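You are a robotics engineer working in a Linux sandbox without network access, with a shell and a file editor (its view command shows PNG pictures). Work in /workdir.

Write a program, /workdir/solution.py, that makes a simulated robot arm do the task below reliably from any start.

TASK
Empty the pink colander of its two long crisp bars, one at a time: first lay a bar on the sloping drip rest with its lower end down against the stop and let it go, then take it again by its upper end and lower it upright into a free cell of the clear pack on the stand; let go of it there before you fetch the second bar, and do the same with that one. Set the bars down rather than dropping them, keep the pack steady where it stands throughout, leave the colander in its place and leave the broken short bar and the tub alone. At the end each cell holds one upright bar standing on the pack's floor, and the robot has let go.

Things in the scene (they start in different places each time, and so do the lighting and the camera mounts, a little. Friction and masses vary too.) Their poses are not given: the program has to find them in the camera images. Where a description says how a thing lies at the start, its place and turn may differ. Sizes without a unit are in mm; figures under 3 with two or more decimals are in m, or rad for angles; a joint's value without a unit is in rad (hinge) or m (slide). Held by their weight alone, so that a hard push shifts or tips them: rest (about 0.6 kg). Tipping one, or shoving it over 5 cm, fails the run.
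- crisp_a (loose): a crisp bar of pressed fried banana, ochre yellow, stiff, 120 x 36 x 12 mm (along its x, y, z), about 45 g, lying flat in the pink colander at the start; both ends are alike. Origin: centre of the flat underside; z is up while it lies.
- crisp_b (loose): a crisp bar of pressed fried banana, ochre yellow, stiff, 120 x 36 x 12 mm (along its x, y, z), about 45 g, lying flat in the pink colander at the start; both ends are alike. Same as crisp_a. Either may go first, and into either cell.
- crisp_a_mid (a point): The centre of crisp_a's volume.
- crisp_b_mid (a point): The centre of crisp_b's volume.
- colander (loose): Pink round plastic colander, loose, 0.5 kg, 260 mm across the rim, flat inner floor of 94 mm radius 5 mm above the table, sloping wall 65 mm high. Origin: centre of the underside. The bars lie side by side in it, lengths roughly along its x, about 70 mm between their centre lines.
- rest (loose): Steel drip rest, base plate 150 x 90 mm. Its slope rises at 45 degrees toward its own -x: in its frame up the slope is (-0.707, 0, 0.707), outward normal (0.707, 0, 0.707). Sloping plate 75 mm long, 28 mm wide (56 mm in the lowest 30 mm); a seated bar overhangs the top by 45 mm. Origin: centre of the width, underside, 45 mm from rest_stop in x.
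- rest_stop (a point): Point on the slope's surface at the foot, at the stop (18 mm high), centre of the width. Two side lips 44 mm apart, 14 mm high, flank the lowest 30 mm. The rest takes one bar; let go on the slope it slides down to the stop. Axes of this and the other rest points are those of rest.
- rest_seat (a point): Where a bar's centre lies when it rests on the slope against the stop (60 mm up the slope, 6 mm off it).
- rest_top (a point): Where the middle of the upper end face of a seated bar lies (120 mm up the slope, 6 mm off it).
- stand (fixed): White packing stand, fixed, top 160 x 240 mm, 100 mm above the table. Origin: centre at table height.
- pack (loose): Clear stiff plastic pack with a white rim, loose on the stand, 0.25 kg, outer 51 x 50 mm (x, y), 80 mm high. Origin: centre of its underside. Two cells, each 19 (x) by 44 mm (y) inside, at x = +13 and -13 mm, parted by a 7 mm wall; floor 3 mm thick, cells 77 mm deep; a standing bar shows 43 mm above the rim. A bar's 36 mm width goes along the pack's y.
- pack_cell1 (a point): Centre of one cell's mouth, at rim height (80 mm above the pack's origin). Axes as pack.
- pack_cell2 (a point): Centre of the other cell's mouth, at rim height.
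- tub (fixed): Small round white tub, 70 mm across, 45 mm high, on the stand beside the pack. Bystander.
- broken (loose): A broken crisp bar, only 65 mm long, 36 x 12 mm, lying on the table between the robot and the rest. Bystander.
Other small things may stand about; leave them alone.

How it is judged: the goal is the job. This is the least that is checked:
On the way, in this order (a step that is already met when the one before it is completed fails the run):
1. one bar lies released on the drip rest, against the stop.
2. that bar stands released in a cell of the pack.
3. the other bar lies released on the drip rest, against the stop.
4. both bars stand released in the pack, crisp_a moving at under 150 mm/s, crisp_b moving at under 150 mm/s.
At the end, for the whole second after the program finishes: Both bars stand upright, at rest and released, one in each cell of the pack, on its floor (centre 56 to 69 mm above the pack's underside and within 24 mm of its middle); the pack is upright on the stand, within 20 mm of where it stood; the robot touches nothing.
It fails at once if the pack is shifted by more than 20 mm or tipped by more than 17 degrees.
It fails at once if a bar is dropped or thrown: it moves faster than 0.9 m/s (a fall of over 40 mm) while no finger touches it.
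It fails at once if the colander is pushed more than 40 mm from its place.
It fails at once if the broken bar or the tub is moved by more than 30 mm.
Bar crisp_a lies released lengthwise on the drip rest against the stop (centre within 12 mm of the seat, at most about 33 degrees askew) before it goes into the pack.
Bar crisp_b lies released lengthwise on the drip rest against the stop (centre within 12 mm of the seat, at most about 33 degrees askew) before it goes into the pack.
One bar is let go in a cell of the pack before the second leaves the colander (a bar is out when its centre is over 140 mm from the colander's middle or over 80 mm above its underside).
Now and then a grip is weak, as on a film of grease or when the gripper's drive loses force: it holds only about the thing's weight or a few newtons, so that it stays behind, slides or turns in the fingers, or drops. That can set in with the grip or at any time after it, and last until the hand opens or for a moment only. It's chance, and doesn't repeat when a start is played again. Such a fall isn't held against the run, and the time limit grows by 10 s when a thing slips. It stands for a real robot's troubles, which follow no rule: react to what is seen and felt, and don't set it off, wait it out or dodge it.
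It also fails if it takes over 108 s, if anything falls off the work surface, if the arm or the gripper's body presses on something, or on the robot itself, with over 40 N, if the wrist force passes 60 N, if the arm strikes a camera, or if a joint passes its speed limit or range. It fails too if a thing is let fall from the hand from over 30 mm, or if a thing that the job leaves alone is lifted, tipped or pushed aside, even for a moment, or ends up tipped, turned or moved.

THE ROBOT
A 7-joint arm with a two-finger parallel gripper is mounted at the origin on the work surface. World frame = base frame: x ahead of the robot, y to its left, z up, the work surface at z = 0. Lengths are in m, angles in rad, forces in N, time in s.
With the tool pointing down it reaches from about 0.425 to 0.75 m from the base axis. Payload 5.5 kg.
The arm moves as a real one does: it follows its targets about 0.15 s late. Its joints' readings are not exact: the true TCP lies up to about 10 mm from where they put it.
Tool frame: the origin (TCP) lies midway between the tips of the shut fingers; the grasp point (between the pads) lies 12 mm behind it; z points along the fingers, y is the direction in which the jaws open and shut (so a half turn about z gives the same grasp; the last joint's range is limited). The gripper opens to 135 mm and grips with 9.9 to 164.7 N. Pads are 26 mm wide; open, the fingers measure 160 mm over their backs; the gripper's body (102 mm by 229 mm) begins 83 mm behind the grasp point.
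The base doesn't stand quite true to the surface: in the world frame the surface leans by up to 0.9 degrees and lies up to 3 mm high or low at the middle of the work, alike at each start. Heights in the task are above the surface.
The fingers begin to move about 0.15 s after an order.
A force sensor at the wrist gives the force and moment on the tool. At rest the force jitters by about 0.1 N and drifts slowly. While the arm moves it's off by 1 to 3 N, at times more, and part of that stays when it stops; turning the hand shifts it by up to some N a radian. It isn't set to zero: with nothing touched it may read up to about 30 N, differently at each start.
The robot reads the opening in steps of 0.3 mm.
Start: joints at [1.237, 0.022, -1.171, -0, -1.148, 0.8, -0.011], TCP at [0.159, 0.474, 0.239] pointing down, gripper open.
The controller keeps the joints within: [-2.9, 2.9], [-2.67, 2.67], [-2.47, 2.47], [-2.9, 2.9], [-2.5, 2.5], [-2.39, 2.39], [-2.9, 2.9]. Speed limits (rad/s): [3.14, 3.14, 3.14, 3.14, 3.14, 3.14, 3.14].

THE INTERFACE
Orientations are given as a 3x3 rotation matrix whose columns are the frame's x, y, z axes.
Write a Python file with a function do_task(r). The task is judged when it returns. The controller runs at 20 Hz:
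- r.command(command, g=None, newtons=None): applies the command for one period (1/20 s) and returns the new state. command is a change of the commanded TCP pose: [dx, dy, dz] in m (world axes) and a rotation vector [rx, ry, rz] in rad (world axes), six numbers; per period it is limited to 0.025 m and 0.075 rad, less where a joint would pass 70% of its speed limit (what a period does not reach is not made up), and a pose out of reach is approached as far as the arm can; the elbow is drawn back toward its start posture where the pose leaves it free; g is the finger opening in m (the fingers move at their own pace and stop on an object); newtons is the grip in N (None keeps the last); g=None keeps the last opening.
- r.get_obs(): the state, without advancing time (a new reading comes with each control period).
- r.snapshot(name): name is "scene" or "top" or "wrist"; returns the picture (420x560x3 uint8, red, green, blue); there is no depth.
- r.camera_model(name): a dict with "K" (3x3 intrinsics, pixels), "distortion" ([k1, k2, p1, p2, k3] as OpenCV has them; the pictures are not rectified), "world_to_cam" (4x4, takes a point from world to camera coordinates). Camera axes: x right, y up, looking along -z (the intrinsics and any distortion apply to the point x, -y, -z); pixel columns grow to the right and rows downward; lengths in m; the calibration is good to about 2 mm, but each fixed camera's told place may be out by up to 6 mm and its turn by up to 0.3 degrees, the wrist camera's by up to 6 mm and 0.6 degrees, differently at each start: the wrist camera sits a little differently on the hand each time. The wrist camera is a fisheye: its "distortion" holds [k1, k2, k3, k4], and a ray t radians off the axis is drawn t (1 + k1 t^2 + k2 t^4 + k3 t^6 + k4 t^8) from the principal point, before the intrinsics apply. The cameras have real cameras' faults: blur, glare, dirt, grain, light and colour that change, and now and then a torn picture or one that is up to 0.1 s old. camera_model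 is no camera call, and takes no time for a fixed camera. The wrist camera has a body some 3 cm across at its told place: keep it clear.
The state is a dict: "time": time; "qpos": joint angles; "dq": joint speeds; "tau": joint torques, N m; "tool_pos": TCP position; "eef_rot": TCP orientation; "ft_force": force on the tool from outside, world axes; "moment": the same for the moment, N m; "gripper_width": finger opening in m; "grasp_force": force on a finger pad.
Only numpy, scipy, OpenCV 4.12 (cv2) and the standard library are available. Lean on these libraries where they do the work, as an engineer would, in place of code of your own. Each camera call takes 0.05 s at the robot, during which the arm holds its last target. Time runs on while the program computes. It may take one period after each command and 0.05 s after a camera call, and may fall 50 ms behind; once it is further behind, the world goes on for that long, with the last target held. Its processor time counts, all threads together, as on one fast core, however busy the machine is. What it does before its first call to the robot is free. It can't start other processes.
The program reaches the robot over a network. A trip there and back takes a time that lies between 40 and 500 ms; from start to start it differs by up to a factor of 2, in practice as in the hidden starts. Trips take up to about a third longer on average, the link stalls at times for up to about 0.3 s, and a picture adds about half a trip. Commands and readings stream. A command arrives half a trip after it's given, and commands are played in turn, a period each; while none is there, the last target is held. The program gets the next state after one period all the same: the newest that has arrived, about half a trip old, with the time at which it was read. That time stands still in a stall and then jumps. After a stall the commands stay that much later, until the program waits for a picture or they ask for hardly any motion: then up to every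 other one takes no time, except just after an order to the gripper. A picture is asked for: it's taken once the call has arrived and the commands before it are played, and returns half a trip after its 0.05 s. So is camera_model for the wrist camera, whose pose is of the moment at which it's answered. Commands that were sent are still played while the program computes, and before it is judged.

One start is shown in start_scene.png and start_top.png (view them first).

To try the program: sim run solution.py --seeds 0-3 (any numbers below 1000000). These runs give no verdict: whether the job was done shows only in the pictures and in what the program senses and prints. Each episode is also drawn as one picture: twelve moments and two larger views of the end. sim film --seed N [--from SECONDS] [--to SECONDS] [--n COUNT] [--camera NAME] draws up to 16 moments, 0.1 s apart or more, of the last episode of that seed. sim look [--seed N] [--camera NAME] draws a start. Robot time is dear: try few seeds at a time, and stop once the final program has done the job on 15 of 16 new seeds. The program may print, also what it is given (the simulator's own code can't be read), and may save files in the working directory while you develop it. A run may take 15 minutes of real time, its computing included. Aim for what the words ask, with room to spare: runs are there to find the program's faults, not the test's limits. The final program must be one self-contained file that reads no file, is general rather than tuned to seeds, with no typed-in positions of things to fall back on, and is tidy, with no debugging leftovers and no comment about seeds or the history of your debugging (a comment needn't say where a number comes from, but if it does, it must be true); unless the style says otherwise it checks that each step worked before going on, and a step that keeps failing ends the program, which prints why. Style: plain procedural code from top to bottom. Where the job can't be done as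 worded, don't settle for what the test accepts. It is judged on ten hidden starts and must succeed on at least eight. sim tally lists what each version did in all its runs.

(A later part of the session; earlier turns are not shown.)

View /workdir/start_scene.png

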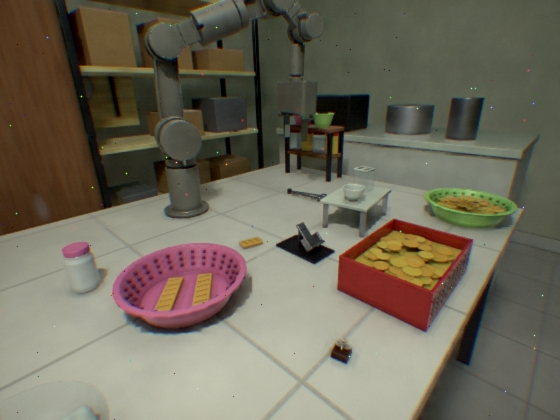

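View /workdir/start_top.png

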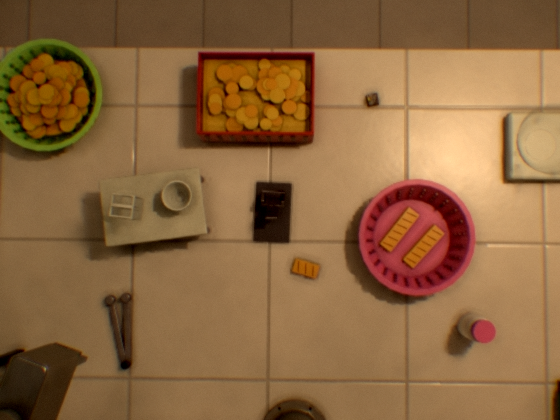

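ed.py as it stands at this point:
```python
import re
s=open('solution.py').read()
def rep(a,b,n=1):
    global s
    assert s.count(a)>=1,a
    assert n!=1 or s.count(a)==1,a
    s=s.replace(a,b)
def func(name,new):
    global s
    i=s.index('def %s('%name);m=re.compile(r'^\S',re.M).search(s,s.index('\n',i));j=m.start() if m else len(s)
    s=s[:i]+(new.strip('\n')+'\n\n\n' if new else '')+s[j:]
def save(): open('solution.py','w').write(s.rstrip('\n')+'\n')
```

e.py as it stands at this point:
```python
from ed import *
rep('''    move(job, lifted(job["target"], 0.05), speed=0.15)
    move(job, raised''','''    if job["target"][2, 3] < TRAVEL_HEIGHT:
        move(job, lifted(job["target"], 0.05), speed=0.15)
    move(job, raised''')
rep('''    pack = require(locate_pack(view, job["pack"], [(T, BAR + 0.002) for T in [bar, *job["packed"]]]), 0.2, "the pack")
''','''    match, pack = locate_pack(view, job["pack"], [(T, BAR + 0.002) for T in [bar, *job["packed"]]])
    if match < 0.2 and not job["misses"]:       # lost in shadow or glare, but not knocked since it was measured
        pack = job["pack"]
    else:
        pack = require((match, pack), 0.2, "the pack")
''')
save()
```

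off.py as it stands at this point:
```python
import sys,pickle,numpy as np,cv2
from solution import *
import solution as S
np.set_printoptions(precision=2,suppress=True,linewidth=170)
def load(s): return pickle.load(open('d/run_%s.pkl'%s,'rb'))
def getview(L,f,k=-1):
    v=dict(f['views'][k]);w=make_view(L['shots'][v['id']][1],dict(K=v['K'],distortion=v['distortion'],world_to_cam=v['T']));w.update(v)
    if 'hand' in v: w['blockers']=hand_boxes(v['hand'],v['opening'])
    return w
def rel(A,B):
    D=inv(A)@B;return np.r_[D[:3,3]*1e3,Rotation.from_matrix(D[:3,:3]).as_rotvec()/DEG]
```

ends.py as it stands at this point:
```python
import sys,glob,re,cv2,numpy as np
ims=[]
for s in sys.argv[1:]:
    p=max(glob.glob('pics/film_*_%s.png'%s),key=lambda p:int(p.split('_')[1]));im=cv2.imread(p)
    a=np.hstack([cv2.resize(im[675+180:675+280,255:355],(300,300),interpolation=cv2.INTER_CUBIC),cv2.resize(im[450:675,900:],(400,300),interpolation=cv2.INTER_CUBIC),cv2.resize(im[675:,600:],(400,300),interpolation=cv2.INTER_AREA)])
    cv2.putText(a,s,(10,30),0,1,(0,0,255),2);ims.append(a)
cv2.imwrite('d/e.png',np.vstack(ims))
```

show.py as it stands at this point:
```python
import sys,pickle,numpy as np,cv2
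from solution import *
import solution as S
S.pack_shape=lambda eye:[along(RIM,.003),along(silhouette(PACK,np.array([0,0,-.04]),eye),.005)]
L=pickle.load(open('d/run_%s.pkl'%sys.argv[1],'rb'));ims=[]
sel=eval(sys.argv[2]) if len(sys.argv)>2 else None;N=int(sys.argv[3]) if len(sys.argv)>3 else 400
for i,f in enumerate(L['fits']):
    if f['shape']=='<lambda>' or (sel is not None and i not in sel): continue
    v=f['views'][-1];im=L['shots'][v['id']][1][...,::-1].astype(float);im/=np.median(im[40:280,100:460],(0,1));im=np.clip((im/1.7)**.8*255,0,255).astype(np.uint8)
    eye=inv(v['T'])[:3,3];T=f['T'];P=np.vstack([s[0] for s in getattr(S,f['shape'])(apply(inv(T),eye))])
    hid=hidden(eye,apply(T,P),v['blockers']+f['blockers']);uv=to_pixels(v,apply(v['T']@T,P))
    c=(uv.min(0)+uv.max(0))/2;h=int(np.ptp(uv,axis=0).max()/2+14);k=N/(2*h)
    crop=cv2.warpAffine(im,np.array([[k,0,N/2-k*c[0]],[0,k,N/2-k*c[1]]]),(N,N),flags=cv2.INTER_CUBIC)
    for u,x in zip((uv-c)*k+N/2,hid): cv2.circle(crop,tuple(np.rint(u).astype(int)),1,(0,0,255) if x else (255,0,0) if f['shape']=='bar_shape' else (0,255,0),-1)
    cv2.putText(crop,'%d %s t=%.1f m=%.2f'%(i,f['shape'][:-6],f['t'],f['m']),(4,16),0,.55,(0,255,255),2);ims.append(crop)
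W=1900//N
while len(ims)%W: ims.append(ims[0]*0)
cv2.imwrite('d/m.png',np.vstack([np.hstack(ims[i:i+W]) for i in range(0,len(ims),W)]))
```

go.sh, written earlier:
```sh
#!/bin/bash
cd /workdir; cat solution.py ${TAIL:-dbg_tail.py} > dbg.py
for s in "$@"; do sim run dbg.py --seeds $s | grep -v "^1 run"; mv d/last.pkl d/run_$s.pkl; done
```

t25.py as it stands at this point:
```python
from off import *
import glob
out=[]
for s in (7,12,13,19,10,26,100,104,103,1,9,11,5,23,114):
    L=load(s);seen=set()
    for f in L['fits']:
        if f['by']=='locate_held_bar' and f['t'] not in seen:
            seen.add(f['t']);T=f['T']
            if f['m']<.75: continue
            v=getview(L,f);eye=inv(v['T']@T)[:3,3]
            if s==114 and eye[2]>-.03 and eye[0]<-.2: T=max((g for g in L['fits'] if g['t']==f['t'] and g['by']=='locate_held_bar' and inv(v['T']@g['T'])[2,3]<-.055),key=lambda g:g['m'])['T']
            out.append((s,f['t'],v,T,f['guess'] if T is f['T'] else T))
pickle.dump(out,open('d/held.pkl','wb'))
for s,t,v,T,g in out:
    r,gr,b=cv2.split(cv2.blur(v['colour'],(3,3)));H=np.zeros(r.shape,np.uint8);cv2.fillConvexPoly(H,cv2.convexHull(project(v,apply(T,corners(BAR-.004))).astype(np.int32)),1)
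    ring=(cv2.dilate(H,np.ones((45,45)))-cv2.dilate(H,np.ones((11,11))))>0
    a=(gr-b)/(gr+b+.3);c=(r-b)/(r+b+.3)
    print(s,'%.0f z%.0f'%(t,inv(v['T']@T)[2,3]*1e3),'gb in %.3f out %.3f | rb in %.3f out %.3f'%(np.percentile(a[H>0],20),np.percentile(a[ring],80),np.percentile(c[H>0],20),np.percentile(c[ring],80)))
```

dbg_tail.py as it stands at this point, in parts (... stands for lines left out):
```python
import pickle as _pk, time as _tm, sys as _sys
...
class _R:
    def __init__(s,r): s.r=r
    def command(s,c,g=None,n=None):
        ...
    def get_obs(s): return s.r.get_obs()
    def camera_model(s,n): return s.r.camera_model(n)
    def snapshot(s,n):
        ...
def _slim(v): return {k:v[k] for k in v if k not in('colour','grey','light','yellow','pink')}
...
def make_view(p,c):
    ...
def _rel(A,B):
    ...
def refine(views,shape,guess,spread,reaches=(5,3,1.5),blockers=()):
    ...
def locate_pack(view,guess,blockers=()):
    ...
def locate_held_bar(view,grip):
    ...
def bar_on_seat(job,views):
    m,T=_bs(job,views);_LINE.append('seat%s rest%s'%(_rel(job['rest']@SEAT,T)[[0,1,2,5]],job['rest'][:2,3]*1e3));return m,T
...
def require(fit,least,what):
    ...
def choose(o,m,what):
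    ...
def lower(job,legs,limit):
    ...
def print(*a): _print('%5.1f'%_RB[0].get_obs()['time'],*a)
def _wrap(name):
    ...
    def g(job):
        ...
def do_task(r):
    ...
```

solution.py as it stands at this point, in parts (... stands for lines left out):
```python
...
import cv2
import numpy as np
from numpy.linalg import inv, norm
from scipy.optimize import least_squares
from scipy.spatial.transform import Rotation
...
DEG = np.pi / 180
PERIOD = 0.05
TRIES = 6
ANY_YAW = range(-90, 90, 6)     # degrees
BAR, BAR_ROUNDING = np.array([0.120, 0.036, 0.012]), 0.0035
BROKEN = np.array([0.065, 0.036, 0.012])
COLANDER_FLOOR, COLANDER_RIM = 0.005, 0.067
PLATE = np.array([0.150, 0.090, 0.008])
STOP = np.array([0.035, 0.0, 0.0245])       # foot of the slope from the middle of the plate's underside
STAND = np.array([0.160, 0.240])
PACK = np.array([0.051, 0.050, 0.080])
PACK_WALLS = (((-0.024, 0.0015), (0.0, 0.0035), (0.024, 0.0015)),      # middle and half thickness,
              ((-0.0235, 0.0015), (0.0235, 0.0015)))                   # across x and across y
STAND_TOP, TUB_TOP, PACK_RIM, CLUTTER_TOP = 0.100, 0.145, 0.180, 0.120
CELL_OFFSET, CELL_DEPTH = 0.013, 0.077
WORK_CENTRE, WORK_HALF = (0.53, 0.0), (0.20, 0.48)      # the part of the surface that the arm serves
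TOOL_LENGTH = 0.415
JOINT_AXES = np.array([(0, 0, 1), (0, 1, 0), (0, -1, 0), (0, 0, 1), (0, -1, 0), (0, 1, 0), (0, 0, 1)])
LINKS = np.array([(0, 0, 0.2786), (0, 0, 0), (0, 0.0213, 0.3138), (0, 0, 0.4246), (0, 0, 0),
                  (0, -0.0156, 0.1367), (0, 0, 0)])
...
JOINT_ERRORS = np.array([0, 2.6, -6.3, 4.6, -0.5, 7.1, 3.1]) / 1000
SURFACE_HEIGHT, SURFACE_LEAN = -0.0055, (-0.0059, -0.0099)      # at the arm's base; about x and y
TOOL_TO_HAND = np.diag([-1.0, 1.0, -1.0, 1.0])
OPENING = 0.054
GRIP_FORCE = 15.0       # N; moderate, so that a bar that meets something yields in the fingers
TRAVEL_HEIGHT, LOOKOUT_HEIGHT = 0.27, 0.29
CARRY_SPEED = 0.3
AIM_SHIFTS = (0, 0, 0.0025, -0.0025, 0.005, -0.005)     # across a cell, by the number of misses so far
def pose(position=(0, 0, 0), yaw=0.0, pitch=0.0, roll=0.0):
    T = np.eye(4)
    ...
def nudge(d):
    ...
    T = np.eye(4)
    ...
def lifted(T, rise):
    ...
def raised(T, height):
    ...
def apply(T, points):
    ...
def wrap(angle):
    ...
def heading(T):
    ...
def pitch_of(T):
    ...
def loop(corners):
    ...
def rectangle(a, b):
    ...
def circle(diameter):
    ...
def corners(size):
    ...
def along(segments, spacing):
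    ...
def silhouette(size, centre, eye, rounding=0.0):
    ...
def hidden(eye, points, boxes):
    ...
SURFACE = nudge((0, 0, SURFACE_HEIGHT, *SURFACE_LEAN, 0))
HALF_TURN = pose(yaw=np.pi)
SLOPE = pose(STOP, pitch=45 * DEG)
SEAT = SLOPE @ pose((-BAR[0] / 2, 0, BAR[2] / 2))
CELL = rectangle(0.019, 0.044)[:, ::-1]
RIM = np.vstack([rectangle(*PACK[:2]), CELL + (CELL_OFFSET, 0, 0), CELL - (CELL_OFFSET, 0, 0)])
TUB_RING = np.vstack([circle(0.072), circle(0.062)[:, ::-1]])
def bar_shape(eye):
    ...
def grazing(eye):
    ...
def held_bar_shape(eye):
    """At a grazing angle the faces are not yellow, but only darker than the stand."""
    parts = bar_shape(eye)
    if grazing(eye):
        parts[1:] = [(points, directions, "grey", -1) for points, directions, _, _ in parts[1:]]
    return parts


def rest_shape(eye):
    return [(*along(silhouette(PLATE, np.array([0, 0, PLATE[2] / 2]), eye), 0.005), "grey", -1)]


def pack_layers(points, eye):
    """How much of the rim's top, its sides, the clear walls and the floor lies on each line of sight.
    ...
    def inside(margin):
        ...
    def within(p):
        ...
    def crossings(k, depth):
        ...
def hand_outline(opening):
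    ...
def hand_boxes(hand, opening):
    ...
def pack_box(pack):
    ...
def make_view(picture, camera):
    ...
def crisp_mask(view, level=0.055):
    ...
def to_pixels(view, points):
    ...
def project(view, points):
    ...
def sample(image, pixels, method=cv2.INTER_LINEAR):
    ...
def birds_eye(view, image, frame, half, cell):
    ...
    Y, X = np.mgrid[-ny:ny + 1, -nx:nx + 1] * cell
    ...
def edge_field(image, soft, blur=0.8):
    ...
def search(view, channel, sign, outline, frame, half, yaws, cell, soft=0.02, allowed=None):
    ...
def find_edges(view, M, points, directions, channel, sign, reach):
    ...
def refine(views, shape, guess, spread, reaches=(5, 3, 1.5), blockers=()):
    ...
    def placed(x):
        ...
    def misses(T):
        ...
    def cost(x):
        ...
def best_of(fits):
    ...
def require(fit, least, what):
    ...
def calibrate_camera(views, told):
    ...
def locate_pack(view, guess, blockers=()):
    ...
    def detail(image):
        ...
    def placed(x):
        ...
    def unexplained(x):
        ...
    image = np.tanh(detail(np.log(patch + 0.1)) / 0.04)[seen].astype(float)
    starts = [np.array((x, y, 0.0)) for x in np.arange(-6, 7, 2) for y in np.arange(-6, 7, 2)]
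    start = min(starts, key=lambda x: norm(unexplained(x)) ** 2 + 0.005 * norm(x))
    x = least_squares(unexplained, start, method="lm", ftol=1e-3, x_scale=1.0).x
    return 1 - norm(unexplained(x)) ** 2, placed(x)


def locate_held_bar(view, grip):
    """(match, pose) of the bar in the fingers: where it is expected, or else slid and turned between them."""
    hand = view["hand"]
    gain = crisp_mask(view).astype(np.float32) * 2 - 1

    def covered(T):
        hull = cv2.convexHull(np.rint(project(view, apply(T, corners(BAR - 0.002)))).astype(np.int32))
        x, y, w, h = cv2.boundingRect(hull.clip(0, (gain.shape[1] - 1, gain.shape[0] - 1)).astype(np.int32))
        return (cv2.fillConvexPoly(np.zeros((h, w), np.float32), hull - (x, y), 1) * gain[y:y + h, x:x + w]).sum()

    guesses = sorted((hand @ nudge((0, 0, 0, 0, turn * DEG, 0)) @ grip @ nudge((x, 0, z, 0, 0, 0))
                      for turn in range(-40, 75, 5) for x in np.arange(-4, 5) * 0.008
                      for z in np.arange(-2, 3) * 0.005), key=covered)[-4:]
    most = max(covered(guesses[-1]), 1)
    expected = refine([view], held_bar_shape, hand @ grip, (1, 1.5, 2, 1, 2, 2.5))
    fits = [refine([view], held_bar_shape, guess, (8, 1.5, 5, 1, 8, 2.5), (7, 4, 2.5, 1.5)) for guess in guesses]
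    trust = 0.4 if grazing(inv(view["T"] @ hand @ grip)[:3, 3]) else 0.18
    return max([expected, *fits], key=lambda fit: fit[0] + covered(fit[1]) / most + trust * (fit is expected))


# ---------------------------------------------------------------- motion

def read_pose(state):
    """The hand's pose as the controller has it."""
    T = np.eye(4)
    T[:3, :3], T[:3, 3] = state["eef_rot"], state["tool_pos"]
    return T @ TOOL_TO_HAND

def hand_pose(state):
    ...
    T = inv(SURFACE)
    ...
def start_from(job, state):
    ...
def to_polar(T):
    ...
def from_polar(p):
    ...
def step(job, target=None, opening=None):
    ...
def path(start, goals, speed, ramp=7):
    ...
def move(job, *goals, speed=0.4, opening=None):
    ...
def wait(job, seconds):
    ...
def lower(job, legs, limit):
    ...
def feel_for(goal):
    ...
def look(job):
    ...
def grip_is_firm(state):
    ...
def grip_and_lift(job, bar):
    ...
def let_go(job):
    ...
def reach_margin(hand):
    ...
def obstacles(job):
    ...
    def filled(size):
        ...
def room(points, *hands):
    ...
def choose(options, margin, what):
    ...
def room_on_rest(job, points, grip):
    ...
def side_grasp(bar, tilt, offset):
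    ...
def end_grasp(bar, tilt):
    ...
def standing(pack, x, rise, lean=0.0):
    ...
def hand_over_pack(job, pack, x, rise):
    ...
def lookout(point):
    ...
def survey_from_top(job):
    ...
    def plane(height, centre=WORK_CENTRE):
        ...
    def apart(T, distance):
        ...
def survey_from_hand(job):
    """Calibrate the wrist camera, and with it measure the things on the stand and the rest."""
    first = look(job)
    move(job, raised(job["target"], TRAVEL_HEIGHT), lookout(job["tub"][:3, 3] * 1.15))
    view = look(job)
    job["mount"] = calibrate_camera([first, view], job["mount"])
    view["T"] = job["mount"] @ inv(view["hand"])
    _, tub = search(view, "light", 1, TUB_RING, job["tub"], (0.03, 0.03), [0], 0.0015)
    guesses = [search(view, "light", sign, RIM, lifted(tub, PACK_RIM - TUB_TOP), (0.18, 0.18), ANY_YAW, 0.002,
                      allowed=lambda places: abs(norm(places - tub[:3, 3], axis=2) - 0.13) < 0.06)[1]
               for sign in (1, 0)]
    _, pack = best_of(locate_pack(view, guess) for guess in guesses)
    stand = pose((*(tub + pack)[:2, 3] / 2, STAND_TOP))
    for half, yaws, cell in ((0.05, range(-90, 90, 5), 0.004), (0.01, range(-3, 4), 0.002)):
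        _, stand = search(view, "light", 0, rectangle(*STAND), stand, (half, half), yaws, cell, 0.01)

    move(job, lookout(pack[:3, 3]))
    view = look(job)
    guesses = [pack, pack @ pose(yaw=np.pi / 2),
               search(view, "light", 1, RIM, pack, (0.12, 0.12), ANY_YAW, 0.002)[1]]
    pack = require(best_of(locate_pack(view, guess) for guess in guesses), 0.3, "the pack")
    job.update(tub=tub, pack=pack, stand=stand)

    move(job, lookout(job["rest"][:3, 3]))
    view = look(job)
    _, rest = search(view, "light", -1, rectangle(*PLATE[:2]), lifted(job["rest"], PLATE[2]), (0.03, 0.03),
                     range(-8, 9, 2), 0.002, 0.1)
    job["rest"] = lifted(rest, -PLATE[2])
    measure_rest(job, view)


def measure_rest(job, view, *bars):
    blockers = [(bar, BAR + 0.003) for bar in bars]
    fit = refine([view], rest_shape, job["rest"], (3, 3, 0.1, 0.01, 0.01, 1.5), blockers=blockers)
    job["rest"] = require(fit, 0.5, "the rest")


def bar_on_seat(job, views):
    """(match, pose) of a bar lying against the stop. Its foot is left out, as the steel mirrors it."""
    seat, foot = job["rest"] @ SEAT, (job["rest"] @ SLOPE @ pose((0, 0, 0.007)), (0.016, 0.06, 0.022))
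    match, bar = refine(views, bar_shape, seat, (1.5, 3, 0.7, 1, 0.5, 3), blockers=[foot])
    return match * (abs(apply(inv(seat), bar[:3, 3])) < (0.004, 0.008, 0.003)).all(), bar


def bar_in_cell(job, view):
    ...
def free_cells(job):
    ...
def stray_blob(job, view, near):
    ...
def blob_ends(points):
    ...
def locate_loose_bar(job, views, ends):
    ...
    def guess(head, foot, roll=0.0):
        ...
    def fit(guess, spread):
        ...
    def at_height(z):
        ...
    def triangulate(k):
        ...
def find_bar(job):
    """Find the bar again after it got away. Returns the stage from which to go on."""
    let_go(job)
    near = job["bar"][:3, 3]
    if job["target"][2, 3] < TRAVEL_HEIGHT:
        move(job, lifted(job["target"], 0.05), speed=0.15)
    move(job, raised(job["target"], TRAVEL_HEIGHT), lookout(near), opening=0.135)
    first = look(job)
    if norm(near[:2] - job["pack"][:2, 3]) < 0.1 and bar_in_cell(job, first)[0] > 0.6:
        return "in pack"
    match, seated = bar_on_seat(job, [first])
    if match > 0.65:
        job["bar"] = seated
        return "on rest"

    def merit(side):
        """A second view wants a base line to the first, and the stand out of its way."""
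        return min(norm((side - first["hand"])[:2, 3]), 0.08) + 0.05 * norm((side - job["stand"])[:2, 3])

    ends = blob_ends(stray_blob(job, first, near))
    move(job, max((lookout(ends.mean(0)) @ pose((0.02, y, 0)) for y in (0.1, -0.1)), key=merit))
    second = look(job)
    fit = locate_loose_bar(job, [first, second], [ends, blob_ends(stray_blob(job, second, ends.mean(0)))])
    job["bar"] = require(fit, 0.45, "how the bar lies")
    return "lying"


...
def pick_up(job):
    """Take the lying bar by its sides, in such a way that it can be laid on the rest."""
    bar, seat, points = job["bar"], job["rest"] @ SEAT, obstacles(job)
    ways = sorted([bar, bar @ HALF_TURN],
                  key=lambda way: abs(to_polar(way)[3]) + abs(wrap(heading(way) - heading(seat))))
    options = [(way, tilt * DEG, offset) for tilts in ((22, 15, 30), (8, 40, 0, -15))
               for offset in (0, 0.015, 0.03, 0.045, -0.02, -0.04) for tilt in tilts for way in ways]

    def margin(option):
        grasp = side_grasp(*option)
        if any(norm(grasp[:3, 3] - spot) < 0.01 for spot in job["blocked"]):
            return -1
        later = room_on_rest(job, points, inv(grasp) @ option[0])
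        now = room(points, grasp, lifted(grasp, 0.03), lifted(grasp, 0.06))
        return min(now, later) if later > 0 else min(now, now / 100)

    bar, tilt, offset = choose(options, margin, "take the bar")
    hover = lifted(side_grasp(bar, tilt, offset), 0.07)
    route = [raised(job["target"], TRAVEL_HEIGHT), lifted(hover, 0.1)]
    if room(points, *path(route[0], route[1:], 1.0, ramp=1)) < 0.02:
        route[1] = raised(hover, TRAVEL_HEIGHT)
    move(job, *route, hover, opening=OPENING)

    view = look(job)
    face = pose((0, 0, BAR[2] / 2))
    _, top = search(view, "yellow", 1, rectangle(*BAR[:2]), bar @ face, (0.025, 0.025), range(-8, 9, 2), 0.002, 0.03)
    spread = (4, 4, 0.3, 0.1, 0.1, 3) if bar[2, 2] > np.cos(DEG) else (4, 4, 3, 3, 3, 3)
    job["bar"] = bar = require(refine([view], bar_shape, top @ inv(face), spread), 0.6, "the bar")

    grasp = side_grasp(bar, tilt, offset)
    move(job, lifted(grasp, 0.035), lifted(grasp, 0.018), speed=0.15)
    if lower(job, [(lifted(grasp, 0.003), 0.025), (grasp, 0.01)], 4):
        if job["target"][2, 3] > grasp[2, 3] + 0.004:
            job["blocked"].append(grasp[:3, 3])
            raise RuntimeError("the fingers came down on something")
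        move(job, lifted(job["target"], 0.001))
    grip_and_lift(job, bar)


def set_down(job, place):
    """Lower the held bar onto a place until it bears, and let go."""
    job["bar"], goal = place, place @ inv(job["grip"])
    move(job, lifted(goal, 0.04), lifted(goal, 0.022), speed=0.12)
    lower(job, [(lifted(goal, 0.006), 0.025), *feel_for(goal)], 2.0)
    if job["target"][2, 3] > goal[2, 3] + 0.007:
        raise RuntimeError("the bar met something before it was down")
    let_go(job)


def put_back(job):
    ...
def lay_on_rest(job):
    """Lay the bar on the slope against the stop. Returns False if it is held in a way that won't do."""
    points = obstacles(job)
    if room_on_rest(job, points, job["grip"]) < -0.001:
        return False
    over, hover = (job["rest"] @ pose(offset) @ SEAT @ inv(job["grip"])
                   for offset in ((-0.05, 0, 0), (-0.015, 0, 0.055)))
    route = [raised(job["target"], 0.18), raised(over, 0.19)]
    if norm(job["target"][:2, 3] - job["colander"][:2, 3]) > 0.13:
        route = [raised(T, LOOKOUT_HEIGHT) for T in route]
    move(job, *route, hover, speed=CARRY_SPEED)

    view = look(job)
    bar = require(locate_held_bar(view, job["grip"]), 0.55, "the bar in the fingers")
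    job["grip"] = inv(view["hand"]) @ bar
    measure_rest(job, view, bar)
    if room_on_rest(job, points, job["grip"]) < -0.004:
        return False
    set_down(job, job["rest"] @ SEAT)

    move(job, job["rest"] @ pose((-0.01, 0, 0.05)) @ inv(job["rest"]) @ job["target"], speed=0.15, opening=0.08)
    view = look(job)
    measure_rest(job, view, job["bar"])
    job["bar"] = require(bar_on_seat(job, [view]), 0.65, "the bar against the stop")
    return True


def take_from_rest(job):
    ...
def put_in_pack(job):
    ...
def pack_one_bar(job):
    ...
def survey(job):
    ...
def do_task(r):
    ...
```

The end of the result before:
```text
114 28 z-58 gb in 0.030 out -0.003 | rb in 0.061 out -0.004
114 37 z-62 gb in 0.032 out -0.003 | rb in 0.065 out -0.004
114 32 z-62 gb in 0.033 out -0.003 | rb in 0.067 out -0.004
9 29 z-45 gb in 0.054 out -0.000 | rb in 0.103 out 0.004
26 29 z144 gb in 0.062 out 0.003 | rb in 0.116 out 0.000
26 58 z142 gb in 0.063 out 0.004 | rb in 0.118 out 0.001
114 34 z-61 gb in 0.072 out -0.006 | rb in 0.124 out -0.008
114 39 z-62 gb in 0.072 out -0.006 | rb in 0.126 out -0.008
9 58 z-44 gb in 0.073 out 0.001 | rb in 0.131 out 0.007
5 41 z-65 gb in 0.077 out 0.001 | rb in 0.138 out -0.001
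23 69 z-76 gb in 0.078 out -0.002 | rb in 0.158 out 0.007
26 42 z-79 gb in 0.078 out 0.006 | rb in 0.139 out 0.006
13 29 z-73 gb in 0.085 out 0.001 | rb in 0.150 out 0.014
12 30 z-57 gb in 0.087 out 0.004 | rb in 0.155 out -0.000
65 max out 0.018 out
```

```bash
cd /workdir && cat > e.py <<'X'
from ed import *
func('locate_held_bar','''def locate_held_bar(view, grip):
    """(match, pose) of the bar in the fingers: where it is expected, or else slid and turned between them."""
    hand, yellow = view["hand"], crisp_mask(view, 0.025).astype(np.float32)
    gain = 2 * yellow - 1

    def covered(T, image):
        hull = cv2.convexHull(np.rint(project(view, apply(T, corners(BAR - 0.002)))).astype(np.int32))
        x, y, w, h = cv2.boundingRect(hull.clip(0, (image.shape[1] - 1, image.shape[0] - 1)).astype(np.int32))
        return (cv2.fillConvexPoly(np.zeros((h, w), np.float32), hull - (x, y), 1) * image[y:y + h, x:x + w]).sum()

    def merit(fit):
        """Edges matched and yellow explained. Seen end on, the head alone gives a match, which counts for less."""
        favour = 0.25 if fit is expected else -0.2 * grazing(inv(view["T"] @ fit[1])[:3, 3])
        return fit[0] + min(covered(fit[1], yellow) / most, 1) + favour

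    guesses = sorted((hand @ nudge((0, 0, 0, 0, turn * DEG, 0)) @ grip @ nudge((x, 0, z, 0, 0, 0))
                      for turn in range(-40, 75, 5) for x in np.arange(-4, 5) * 0.008
                      for z in np.arange(-2, 3) * 0.005), key=lambda T: covered(T, gain))[-4:]
    most = max(covered(guesses[-1], yellow), 1)
    expected = refine([view], held_bar_shape, hand @ grip, (1, 1.5, 2, 1, 2, 2.5))
    fits = [refine([view], held_bar_shape, guess, (8, 1.5, 5, 1, 8, 2.5), (7, 4, 2.5, 1.5)) for guess in guesses]
    return max([expected, *fits], key=merit)
''')
save()
X
python3 e.py; cat > t26.py <<'X'
from off import *
from multiprocessing import Pool
D=pickle.load(open('d/held.pkl','rb'))
CASES=((3,0),(-6,0),(-12,4),(-25,0),(-42,8),(12,0),(25,0),(0,-10),(0,-20))
def one(k):
    s,t,v,T,g=D[k];true=inv(v['hand'])@T;E=lambda B:(apply(inv(T)@B,(.06,0,0))-(.06,0,0))*1e3
    # margin of the expected fit over its rivals
    log=[];mx=max
    def spy(*a,**kw):
        if 'key' in kw and kw['key'].__name__=='merit': log.append([kw['key'](x) for x in a[0]])
        return mx(*a,**kw)
    S.max=spy
    m,B=locate_held_bar(v,inv(v['hand'])@g);e0=E(B);marg=log[0][0]-mx(log[0][1:]);bad=[]
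    for turn,slide in CASES:
        P=pose((0,0,.012));prior=P@nudge((0,0,0,0,turn*DEG,0))@inv(P)@true@pose((slide/1e3,0,0))
        m2,B=locate_held_bar(v,prior);e=E(B)
        if abs(e[2])>3.2 or abs(e[1])>3.2: bad.append('%d/%d:%.2f %+.0f'%(turn,slide,m2,e[2]))
    return s,t,inv(v['T']@T)[2,3]*1e3,m,marg,e0,bad
R=Pool(4).map(one,range(len(D)))
for s,t,z,m,marg,e0,bad in R:
    if marg<.12 or bad or abs(e0).max()>1: print(s,'%.0f z%.0f m%.2f margin %.2f'%(t,z,m,marg),e0,bad)
print(len(R),'pictures; wrong-prior failures',sum(len(r[-1]) for r in R),'of',len(R)*len(CASES))
X
time python3 t26.py
```

```text
12 30 z-57 m0.99 margin 0.26 [ 0. -0.  0.] ['0/-20:0.61 -11']
12 60 z-57 m0.91 margin 0.16 [-0. -0. -0.] ['12/0:0.74 -25']
10 86 z-63 m1.00 margin 0.25 [ 0. -0.  0.] ['12/0:0.80 -26']
10 116 z-62 m1.00 margin 0.25 [-0.  0. -0.] ['12/0:0.81 -25']
104 29 z13 m0.90 margin 0.44 [-0.  0.  0.] ['12/0:0.81 -20']
104 59 z11 m0.83 margin 0.25 [0. 0. 0.] ['3/0:1.00 +0', '-42/8:0.57 +76', '12/0:0.73 -20']
103 17 z144 m0.92 margin 0.22 [ 0.  0. -0.] ['-6/0:0.88 +7', '-12/4:0.72 +17']
103 29 z15 m1.00 margin 0.44 [-0. -0.  0.] ['-12/4:0.97 -12', '12/0:0.56 -20']
103 50 z144 m0.95 margin 0.24 [ 0.  0. -0.] ['-6/0:0.90 +7']
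103 62 z-14 m0.90 margin 0.39 [ 0. -0. -0.] ['-6/0:0.94 +13', '-12/4:1.00 +12', '-42/8:0.57 +76', '12/0:1.00 +12', '25/0:0.40 -41']
1 16 z142 m0.96 margin 0.23 [-0.  0.  0.] ['-12/4:0.77 +14']
1 62 z-76 m0.86 margin 0.18 [ 0. -0.  0.] ['-12/4:0.82 -4', '12/0:0.77 -30']
9 58 z-44 m0.94 margin 0.23 [-0.  0.  0.] ['12/0:0.79 -24']
11 60 z-77 m0.89 margin 0.21 [ 0.  0. -0.] ['12/0:0.74 -26']
5 29 z156 m0.88 margin 0.24 [-0.  0. -0.] ['-6/0:0.81 +6', '-12/4:0.88 +4', '-25/0:0.72 +27']
5 41 z-65 m0.97 margin 0.24 [ 0.  0. -0.] ['12/0:0.76 -24']
5 60 z149 m0.93 margin 0.22 [-0.  0.  0.] ['-6/0:0.91 +6', '-12/4:0.77 +14', '-25/0:0.79 +28', '25/0:1.00 -4']
114 17 z146 m0.89 margin 0.27 [ 0.  0. -0.] ['-12/4:0.67 +14']
65 pictures; wrong-prior failures 32 of 585

real	0m38.016s
user	2m2.054s
sys	0m1.826s
```

```bash
cd /workdir && cp solution.py sol_v7.py; awk 'length>120{print FILENAME": "FNR": "length}' solution.py; sim run solution.py --seeds 114 | grep -v drawn; sim run solution.py --seeds 116-119 | grep -v drawn; python3 ends.py 114 116 117 118 119
```

View /workdir/d/e.png

```text
seed 114: ran (66.16 s, 1.97 s of it while the program computed)
  peaks (forces smoothed over 0.04 s; joint_speed as a share of its limit): {'wrist_N': 11.65, 'joint_speed': 0.51}
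  printed:
    both bars stand in the pack
1 run
seed 116: ran (66.38 s, 1.98 s of it while the program computed)
  peaks (forces smoothed over 0.04 s; joint_speed as a share of its limit): {'wrist_N': 11.47, 'joint_speed': 0.44}
  printed:
    both bars stand in the pack
seed 117: stopped at 118.01 s: out of time (118.01 s, 4.49 s of it while the program computed)
  peaks (forces smoothed over 0.04 s; joint_speed as a share of its limit): {'wrist_N': 8.4, 'joint_speed': 0.6}
  printed:
    bar 1, held by its middle: cannot make out the bar against the stop (score 0.50)
    bar 1, held by its middle: cannot make out the bar against the stop (score 0.50)
    bar 1, held by its middle: cannot make out the bar against the stop (score 0.50)
    bar 1, held by its middle: cannot make out the bar against the stop (score 0.50)
    bar 1, held by its middle: cannot make out the bar against the stop (score 0.50)
seed 118: ran (75.36 s, 2.91 s of it while the program computed)
  peaks (forces smoothed over 0.04 s; joint_speed as a share of its limit): {'wrist_N': 8.89, 'joint_speed': 0.48}
  printed:
    survey: cannot make out the pack (score 0.30)
    both bars stand in the pack
seed 119: ran (73.83 s, 2.03 s of it while the program computed)
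  peaks (forces smoothed over 0.04 s; joint_speed as a share of its limit): {'wrist_N': 10.92, 'joint_speed': 0.6}
  printed:
    both bars stand in the pack
4 run
```

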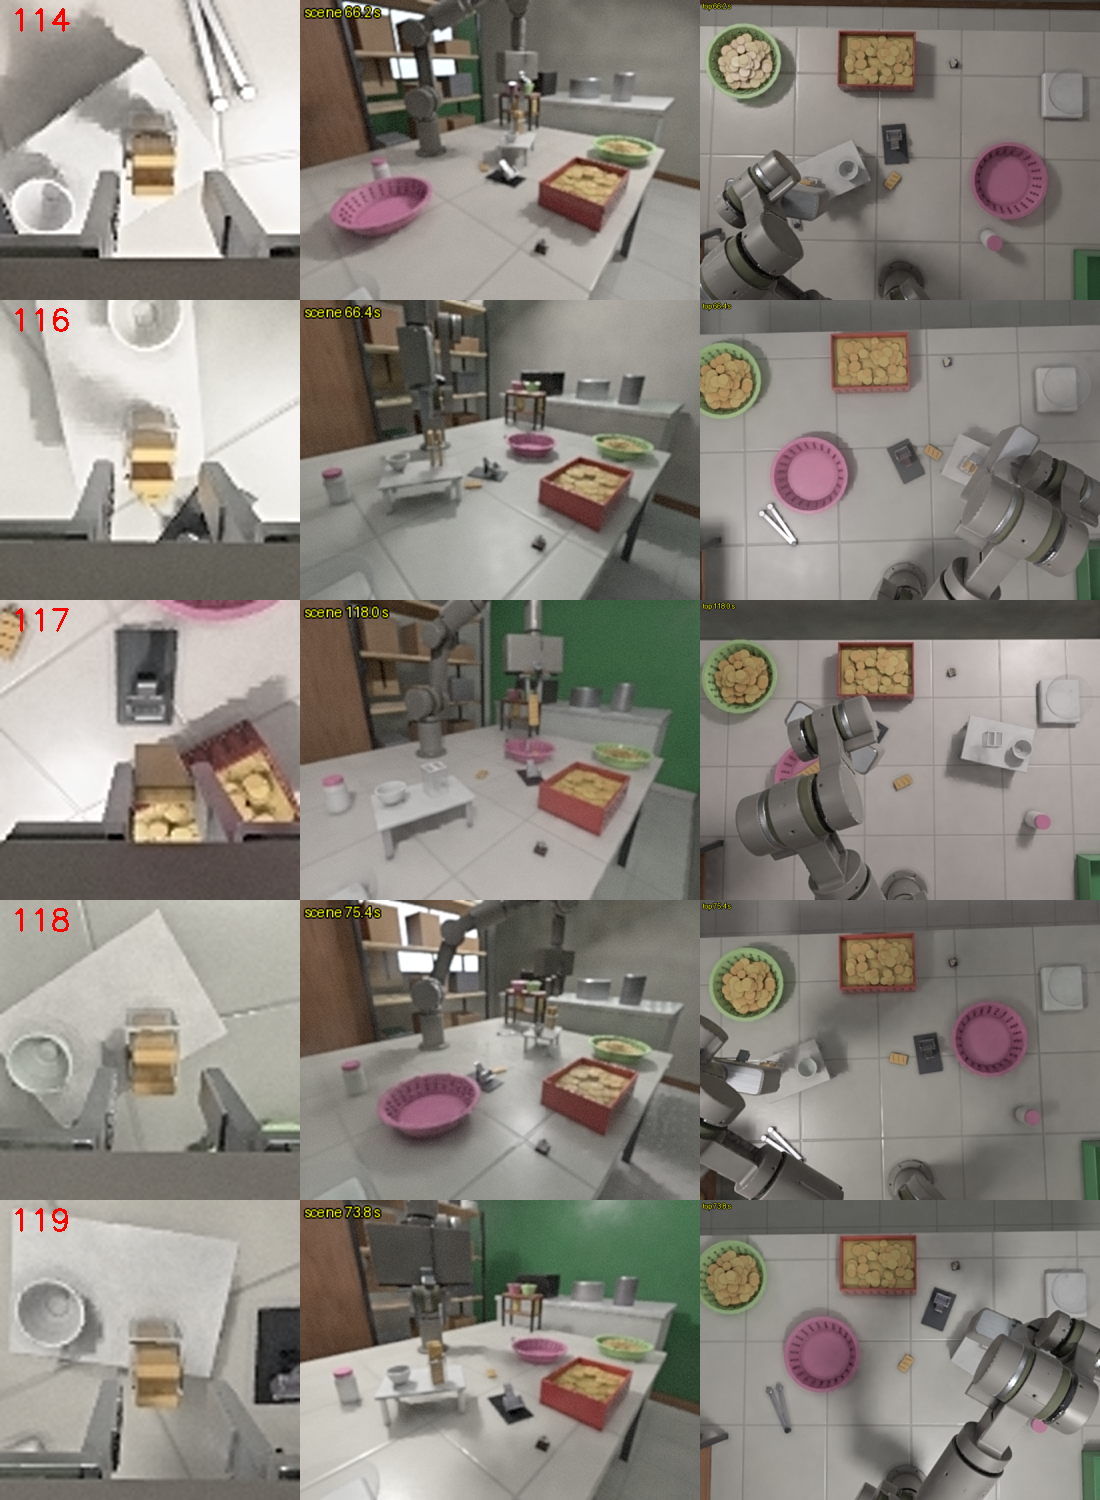

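```bash
cd /workdir && cat > cut.sh <<'Y'
#!/bin/bash
cd /workdir; (cat dbg_tail.py; cat <<X
class _Cut(Exception): pass
def _cut(r,c,g,n):
    if r.get_obs()['time']>$2: raise _Cut
    return c,g,n
_HOOK[0]=_cut;_do2=do_task
def do_task(r):
    try: _do2(r)
    except _Cut: pass
X
) > cut_tail.py; TAIL=cut_tail.py ./go.sh $1
Y
chmod +x cut.sh; ./cut.sh 117 30; ./cut.sh 118 9; python3 show.py 117 "[i for i,f in enumerate(L['fits']) if f['by'] in('measure_rest','bar_on_seat') and f['t']>10][:5]" 380; cp d/m.png d/a.png; python3 show.py 118 "[i for i,f in enumerate(L['fits']) if f['by'] in('pack',)][:10]" 380; python3 -c "
import cv2,numpy as np
cv2.imwrite('d/m.png',np.vstack([cv2.imread('d/a.png'),cv2.imread('d/m.png')]))"
```

View /workdir/d/m.png

```text
seed 117: ran (31.47 s, 1.64 s of it while the program computed)
  peaks (forces smoothed over 0.04 s; joint_speed as a share of its limit): {'wrist_N': 8.45, 'joint_speed': 0.6}
  printed:
      0.5 survey_from_top colander 0.84 rest 0.94 tub 0.48 two bars 0.94 two bars 0.93
      9.5 survey_from_hand fingers 0.95 pack 0.55 rest 1.00 rest [588.4 133.8] -32 pack [ 562.7 -303.8]
     15.6 pick_up [room 12 tilt 22 off 0] bar 1.00
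     22.1 lay_on_rest d[ 0.2  0.2 -0.4  0.1  0.3  0.1] held 1.00 rest 1.00 <touch +1.4> rest 1.00 seat[ 0.  -0.1  0.2  0.2] rest[584.9 136.1] bar agai 0.50
     22.1 bar 1, held by its middle: cannot make out the bar against the stop (score 0.50)
     26.5 find_bar seat[ 0.   0.9 -0.   0.2] rest[584.9 136.1] how bar  1.00
     30.1 pick_up [room 12 tilt 22 off 0] bar 1.00
seed 117 drawn, picture: /workdir/pics/film_55_117.png
seed 118: ran (10.49 s, 1.91 s of it while the program computed)
  peaks (forces smoothed over 0.04 s; joint_speed as a share of its limit): {'wrist_N': 2.15, 'joint_speed': 0.18}
  printed:
      0.5 survey_from_top colander 0.86 rest 0.89 tub 0.58 two bars 0.91 two bars 0.91
      5.2 survey_from_hand fingers 0.91 pack 0.29
      5.2 survey: cannot make out the pack (score 0.29)
      9.1 survey_from_hand fingers 0.97 pack 0.33 rest [480. -80.] 6 pack [442.2 469.2]
seed 118 drawn, picture: /workdir/pics/film_56_118.png
```

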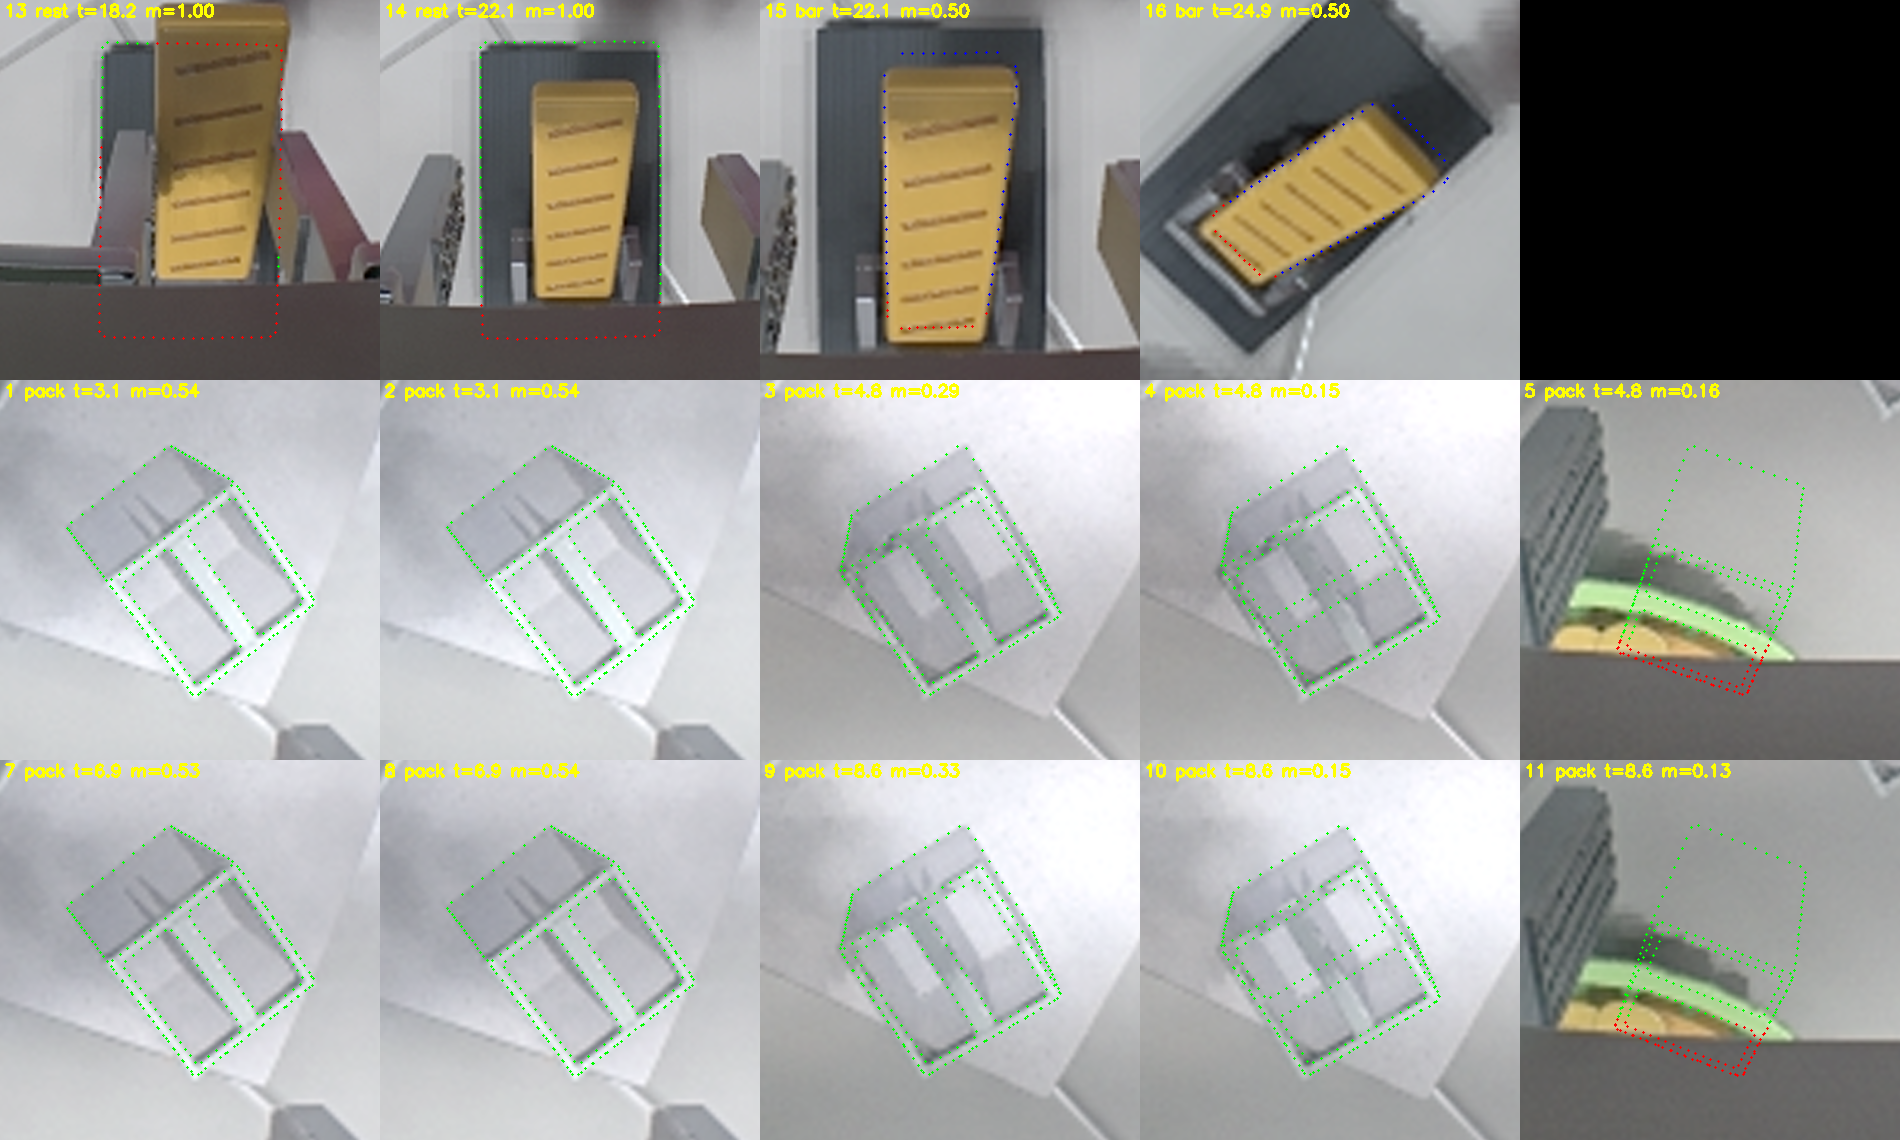

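```bash
cd /workdir && cat > e.py <<'X'
from ed import *
rep('''def rest_shape(eye):''','''def seated_bar_shape(eye):
    """A bar against the stop, in the rest's frame. Its foot is left out, as the steel mirrors it."""
    return [(apply(SEAT, points), directions @ SEAT[:3, :3].T, channel, sign)
            for points, directions, channel, sign in bar_shape(apply(inv(SEAT), eye))[:2]]


def rest_shape(eye):''')
func('measure_rest','''def measure_rest(job, view, *bars):
    """Update the rest's pose if its plate shows well enough, and return the fit."""
    blockers = [(bar, BAR + 0.003) for bar in bars]
    match, rest = refine([view], rest_shape, job["rest"], (3, 3, 0.1, 0.01, 0.01, 1.5), blockers=blockers)
    if match > 0.5:
        job["rest"] = rest
    return match, rest
''')
rep('''    measure_rest(job, view)
''','''    require(measure_rest(job, view), 0.5, "the rest")
''')
func('bar_on_seat','''def bar_on_seat(job, view):
    """(match, pose) of a bar at the seat's slope and height. A shadow can put the plate's edge some mm out."""
    match, under = best_of(refine([view], seated_bar_shape, job["rest"] @ pose((x, 0, 0)), (4, 3, 0.3, 0.5, 0.3, 3))
                           for x in (0, 0.005, -0.005))
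    return match * (abs(apply(inv(job["rest"]), under[:3, 3])) < (0.010, 0.008, 0.002)).all(), under @ SEAT
''')
rep('bar_on_seat(job, [first])','bar_on_seat(job, first)')
rep('''    job["bar"] = require(bar_on_seat(job, [view]), 0.65, "the bar against the stop")
''','''    job["bar"] = require(bar_on_seat(job, view), 0.65, "the bar against the stop")
    job["rest"] = job["rest"] @ pose((apply(inv(job["rest"]), job["bar"][:3, 3])[0] - SEAT[0, 3], 0, 0))
''')
rep('''    if job["target"][2, 3] > goal[2, 3] + 0.007:''','''    if job["target"][2, 3] > goal[2, 3] + 0.010:''')
rep('''spread), 0.6, "the bar")''','''spread), 0.5, "the bar")''')
rep('''    move(job, lookout(pack[:3, 3]))
    view = look(job)
''','''    move(job, lookout(pack[:3, 3]))
    earlier, view = view, look(job)
''')
rep('''    pack = require(best_of(locate_pack(view, guess) for guess in guesses), 0.3, "the pack")
''','''    fits = [locate_pack(view, guess) for guess in guesses]
    pack = require(best_of((match + locate_pack(earlier, T)[0], T) for match, T in fits), 0.45, "the pack")
''')
save()
X
python3 e.py; awk 'length>120{print FILENAME": "FNR": "length}' solution.py; sed -i "s/_rel(job\['rest'\]@SEAT,T)\[\[0,1,2,5\]\]/_rel(job['rest'],T@inv(SEAT))[[0,1,2,5]]/" dbg_tail.py; cat > t27.py <<'X'
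from off import *
for s in (117,7,12,13,19,10,26,100,104,103,1,9,11,5,23,114,17,8,3):
    L=load(s);out=str(s);rest=L['job']['rest']
    for i,f in enumerate(L['fits']):
        if f['by']=='bar_on_seat':
            v=getview(L,f,0);rest=f['guess']@inv(SEAT);job=dict(rest=rest);m,B=bar_on_seat(job,v)
            out+=' | old %.2f new %.2f %s'%(f['m'],m,np.round(rel(rest,B@inv(SEAT))[[0,1,5]],1).tolist() if m>.3 else '')
            if m>.65:
                ms=[bar_on_seat(dict(rest=rest@pose((x,0,0))),v) for x in (-.005,.005)]
                out+=' ±5:%.2f,%.1f'%(min(a for a,_ in ms),max(norm((b-B)[:3,3]) for _,b in ms)*1e3)
    print(out)
print()
for s in (118,117,7,12,13,19,10,26,100,104,103,23,114):
    L=load(s);fs=[f for f in L['fits'] if f['by']=='pack'][:5];v=getview(L,fs[0])
    print(s,['%.2f+%.2f'%(f['m'],locate_pack(v,f['T'])[0]) for f in fs[2:]])
X
python3 t27.py
```

```text
117 | old 0.50 new 1.00 [4.2, -0.3, 0.2] ±5:1.00,0.1 | old 0.50 new 1.00 [3.9, 0.0, 0.4] ±5:1.00,0.3
7 | old 1.00 new 1.00 [0.7, 0.3, 0.3] ±5:1.00,0.1 | old 1.00 new 1.00 [0.7, 0.3, 0.3] ±5:1.00,0.1
12 | old 1.00 new 1.00 [0.3, -0.2, -0.0] ±5:1.00,0.1 | old 1.00 new 1.00 [0.6, -0.3, -0.0] ±5:1.00,0.1
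13 | old 1.00 new 1.00 [0.2, -1.6, 0.2] ±5:1.00,0.1 | old 1.00 new 1.00 [0.2, -0.8, 0.2] ±5:1.00,0.1
19 | old 1.00 new 1.00 [0.5, -1.1, -0.0] ±5:1.00,0.1 | old 1.00 new 1.00 [0.2, -0.5, -0.0] ±5:1.00,0.1
10 | old 0.00 new 0.00  | old 0.00 new 0.00  | old 1.00 new 1.00 [0.2, -1.0, 0.1] ±5:1.00,0.1 | old 1.00 new 1.00 [0.4, -1.7, 0.1] ±5:1.00,0.1 | old 0.03 new 0.03  | old 1.00 new 1.00 [0.4, -3.0, 0.1] ±5:1.00,0.1
26 | old 0.00 new 0.00  | old 1.00 new 1.00 [0.7, 1.8, 0.2] ±5:1.00,0.2 | old 1.00 new 1.00 [0.4, 2.2, -0.2] ±5:1.00,0.1
100 | old 1.00 new 1.00 [0.2, -0.4, 0.2] ±5:1.00,0.1 | old 1.00 new 1.00 [0.8, 0.0, 0.2] ±5:1.00,0.1
104 | old 1.00 new 1.00 [-0.2, 1.2, 0.2] ±5:1.00,0.1 | old 1.00 new 1.00 [0.2, -0.7, 0.1] ±5:1.00,0.1
103 | old 1.00 new 1.00 [0.3, 0.8, 0.5] ±5:1.00,0.1 | old 1.00 new 1.00 [0.2, 0.0, 0.5] ±5:1.00,0.1
1 | old 1.00 new 1.00 [-0.7, -0.1, 0.2] ±5:1.00,0.1 | old 1.00 new 1.00 [0.3, 0.2, -0.0] ±5:1.00,0.1
9 | old 1.00 new 1.00 [0.2, 0.1, 0.0] ±5:1.00,0.1 | old 1.00 new 1.00 [-0.1, -2.8, 0.2] ±5:1.00,0.1
11 | old 1.00 new 1.00 [0.3, 0.8, 0.3] ±5:1.00,0.1 | old 1.00 new 1.00 [0.4, 0.9, 0.2] ±5:1.00,0.1
5 | old 0.00 new 0.01  | old 1.00 new 1.00 [-0.8, -1.4, 0.3] ±5:1.00,0.1 | old 1.00 new 1.00 [-0.5, -2.0, 0.3] ±5:1.00,0.1
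23 | old 1.00 new 1.00 [0.3, -1.8, 0.1] ±5:1.00,0.1 | old 0.00 new 0.00  | old 1.00 new 1.00 [0.1, -1.2, 0.4] ±5:1.00,0.1 | old 1.00 new 1.00 [0.1, -2.7, 0.2] ±5:1.00,0.1
114 | old 1.00 new 1.00 [0.2, -0.5, 0.4] ±5:1.00,0.1
17 | old 1.00 new 1.00 [0.4, -0.1, 0.0] ±5:1.00,0.1 | old 0.71 new 0.80 [-0.1, -0.1, -0.2] ±5:0.80,0.2 | old 1.00 new 1.00 [0.1, 0.0, 0.3] ±5:1.00,0.1 | old 1.00 new 1.00 [-0.2, -0.6, 0.1] ±5:1.00,0.1
8 | old 1.00 new 1.00 [0.2, 0.6, -0.0] ±5:1.00,0.1 | old 0.00 new 0.00  | old 0.00 new 0.00  | old 0.00 new 0.00  | old 0.00 new 0.00  | old 0.00 new 0.00 
3 | old 0.72 new 1.00 [-0.5, 0.7, 0.2] ±5:1.00,0.1 | old 0.72 new 1.00 [-0.7, 0.4, 0.4] ±5:1.00,0.1

118 ['0.29+0.55', '0.15+0.31', '0.16+0.03']
117 ['0.55+0.64', '0.28+0.35', '0.55+0.65']
7 ['0.61+0.47', '0.31+0.23', '0.59+0.47']
12 ['0.64+0.48', '0.32+0.24', '0.64+0.48']
13 ['0.44+0.53', '0.24+0.19', '0.43+0.54']
19 ['0.59+0.54', '0.28+0.26', '0.59+0.54']
10 ['0.65+0.61', '0.37+0.26', '0.65+0.61']
26 ['0.60+0.51', '0.29+0.26', '0.60+0.51']
100 ['0.66+0.44', '0.34+0.31', '0.67+0.44']
104 ['0.52+0.50', '0.28+0.30', '0.53+0.50']
103 ['0.62+0.61', '0.30+0.34', '0.62+0.61']
23 ['0.64+0.54', '0.32+0.28', '0.63+0.54']
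114 ['0.50+0.46', '0.28+0.21', '0.48+0.46']
```

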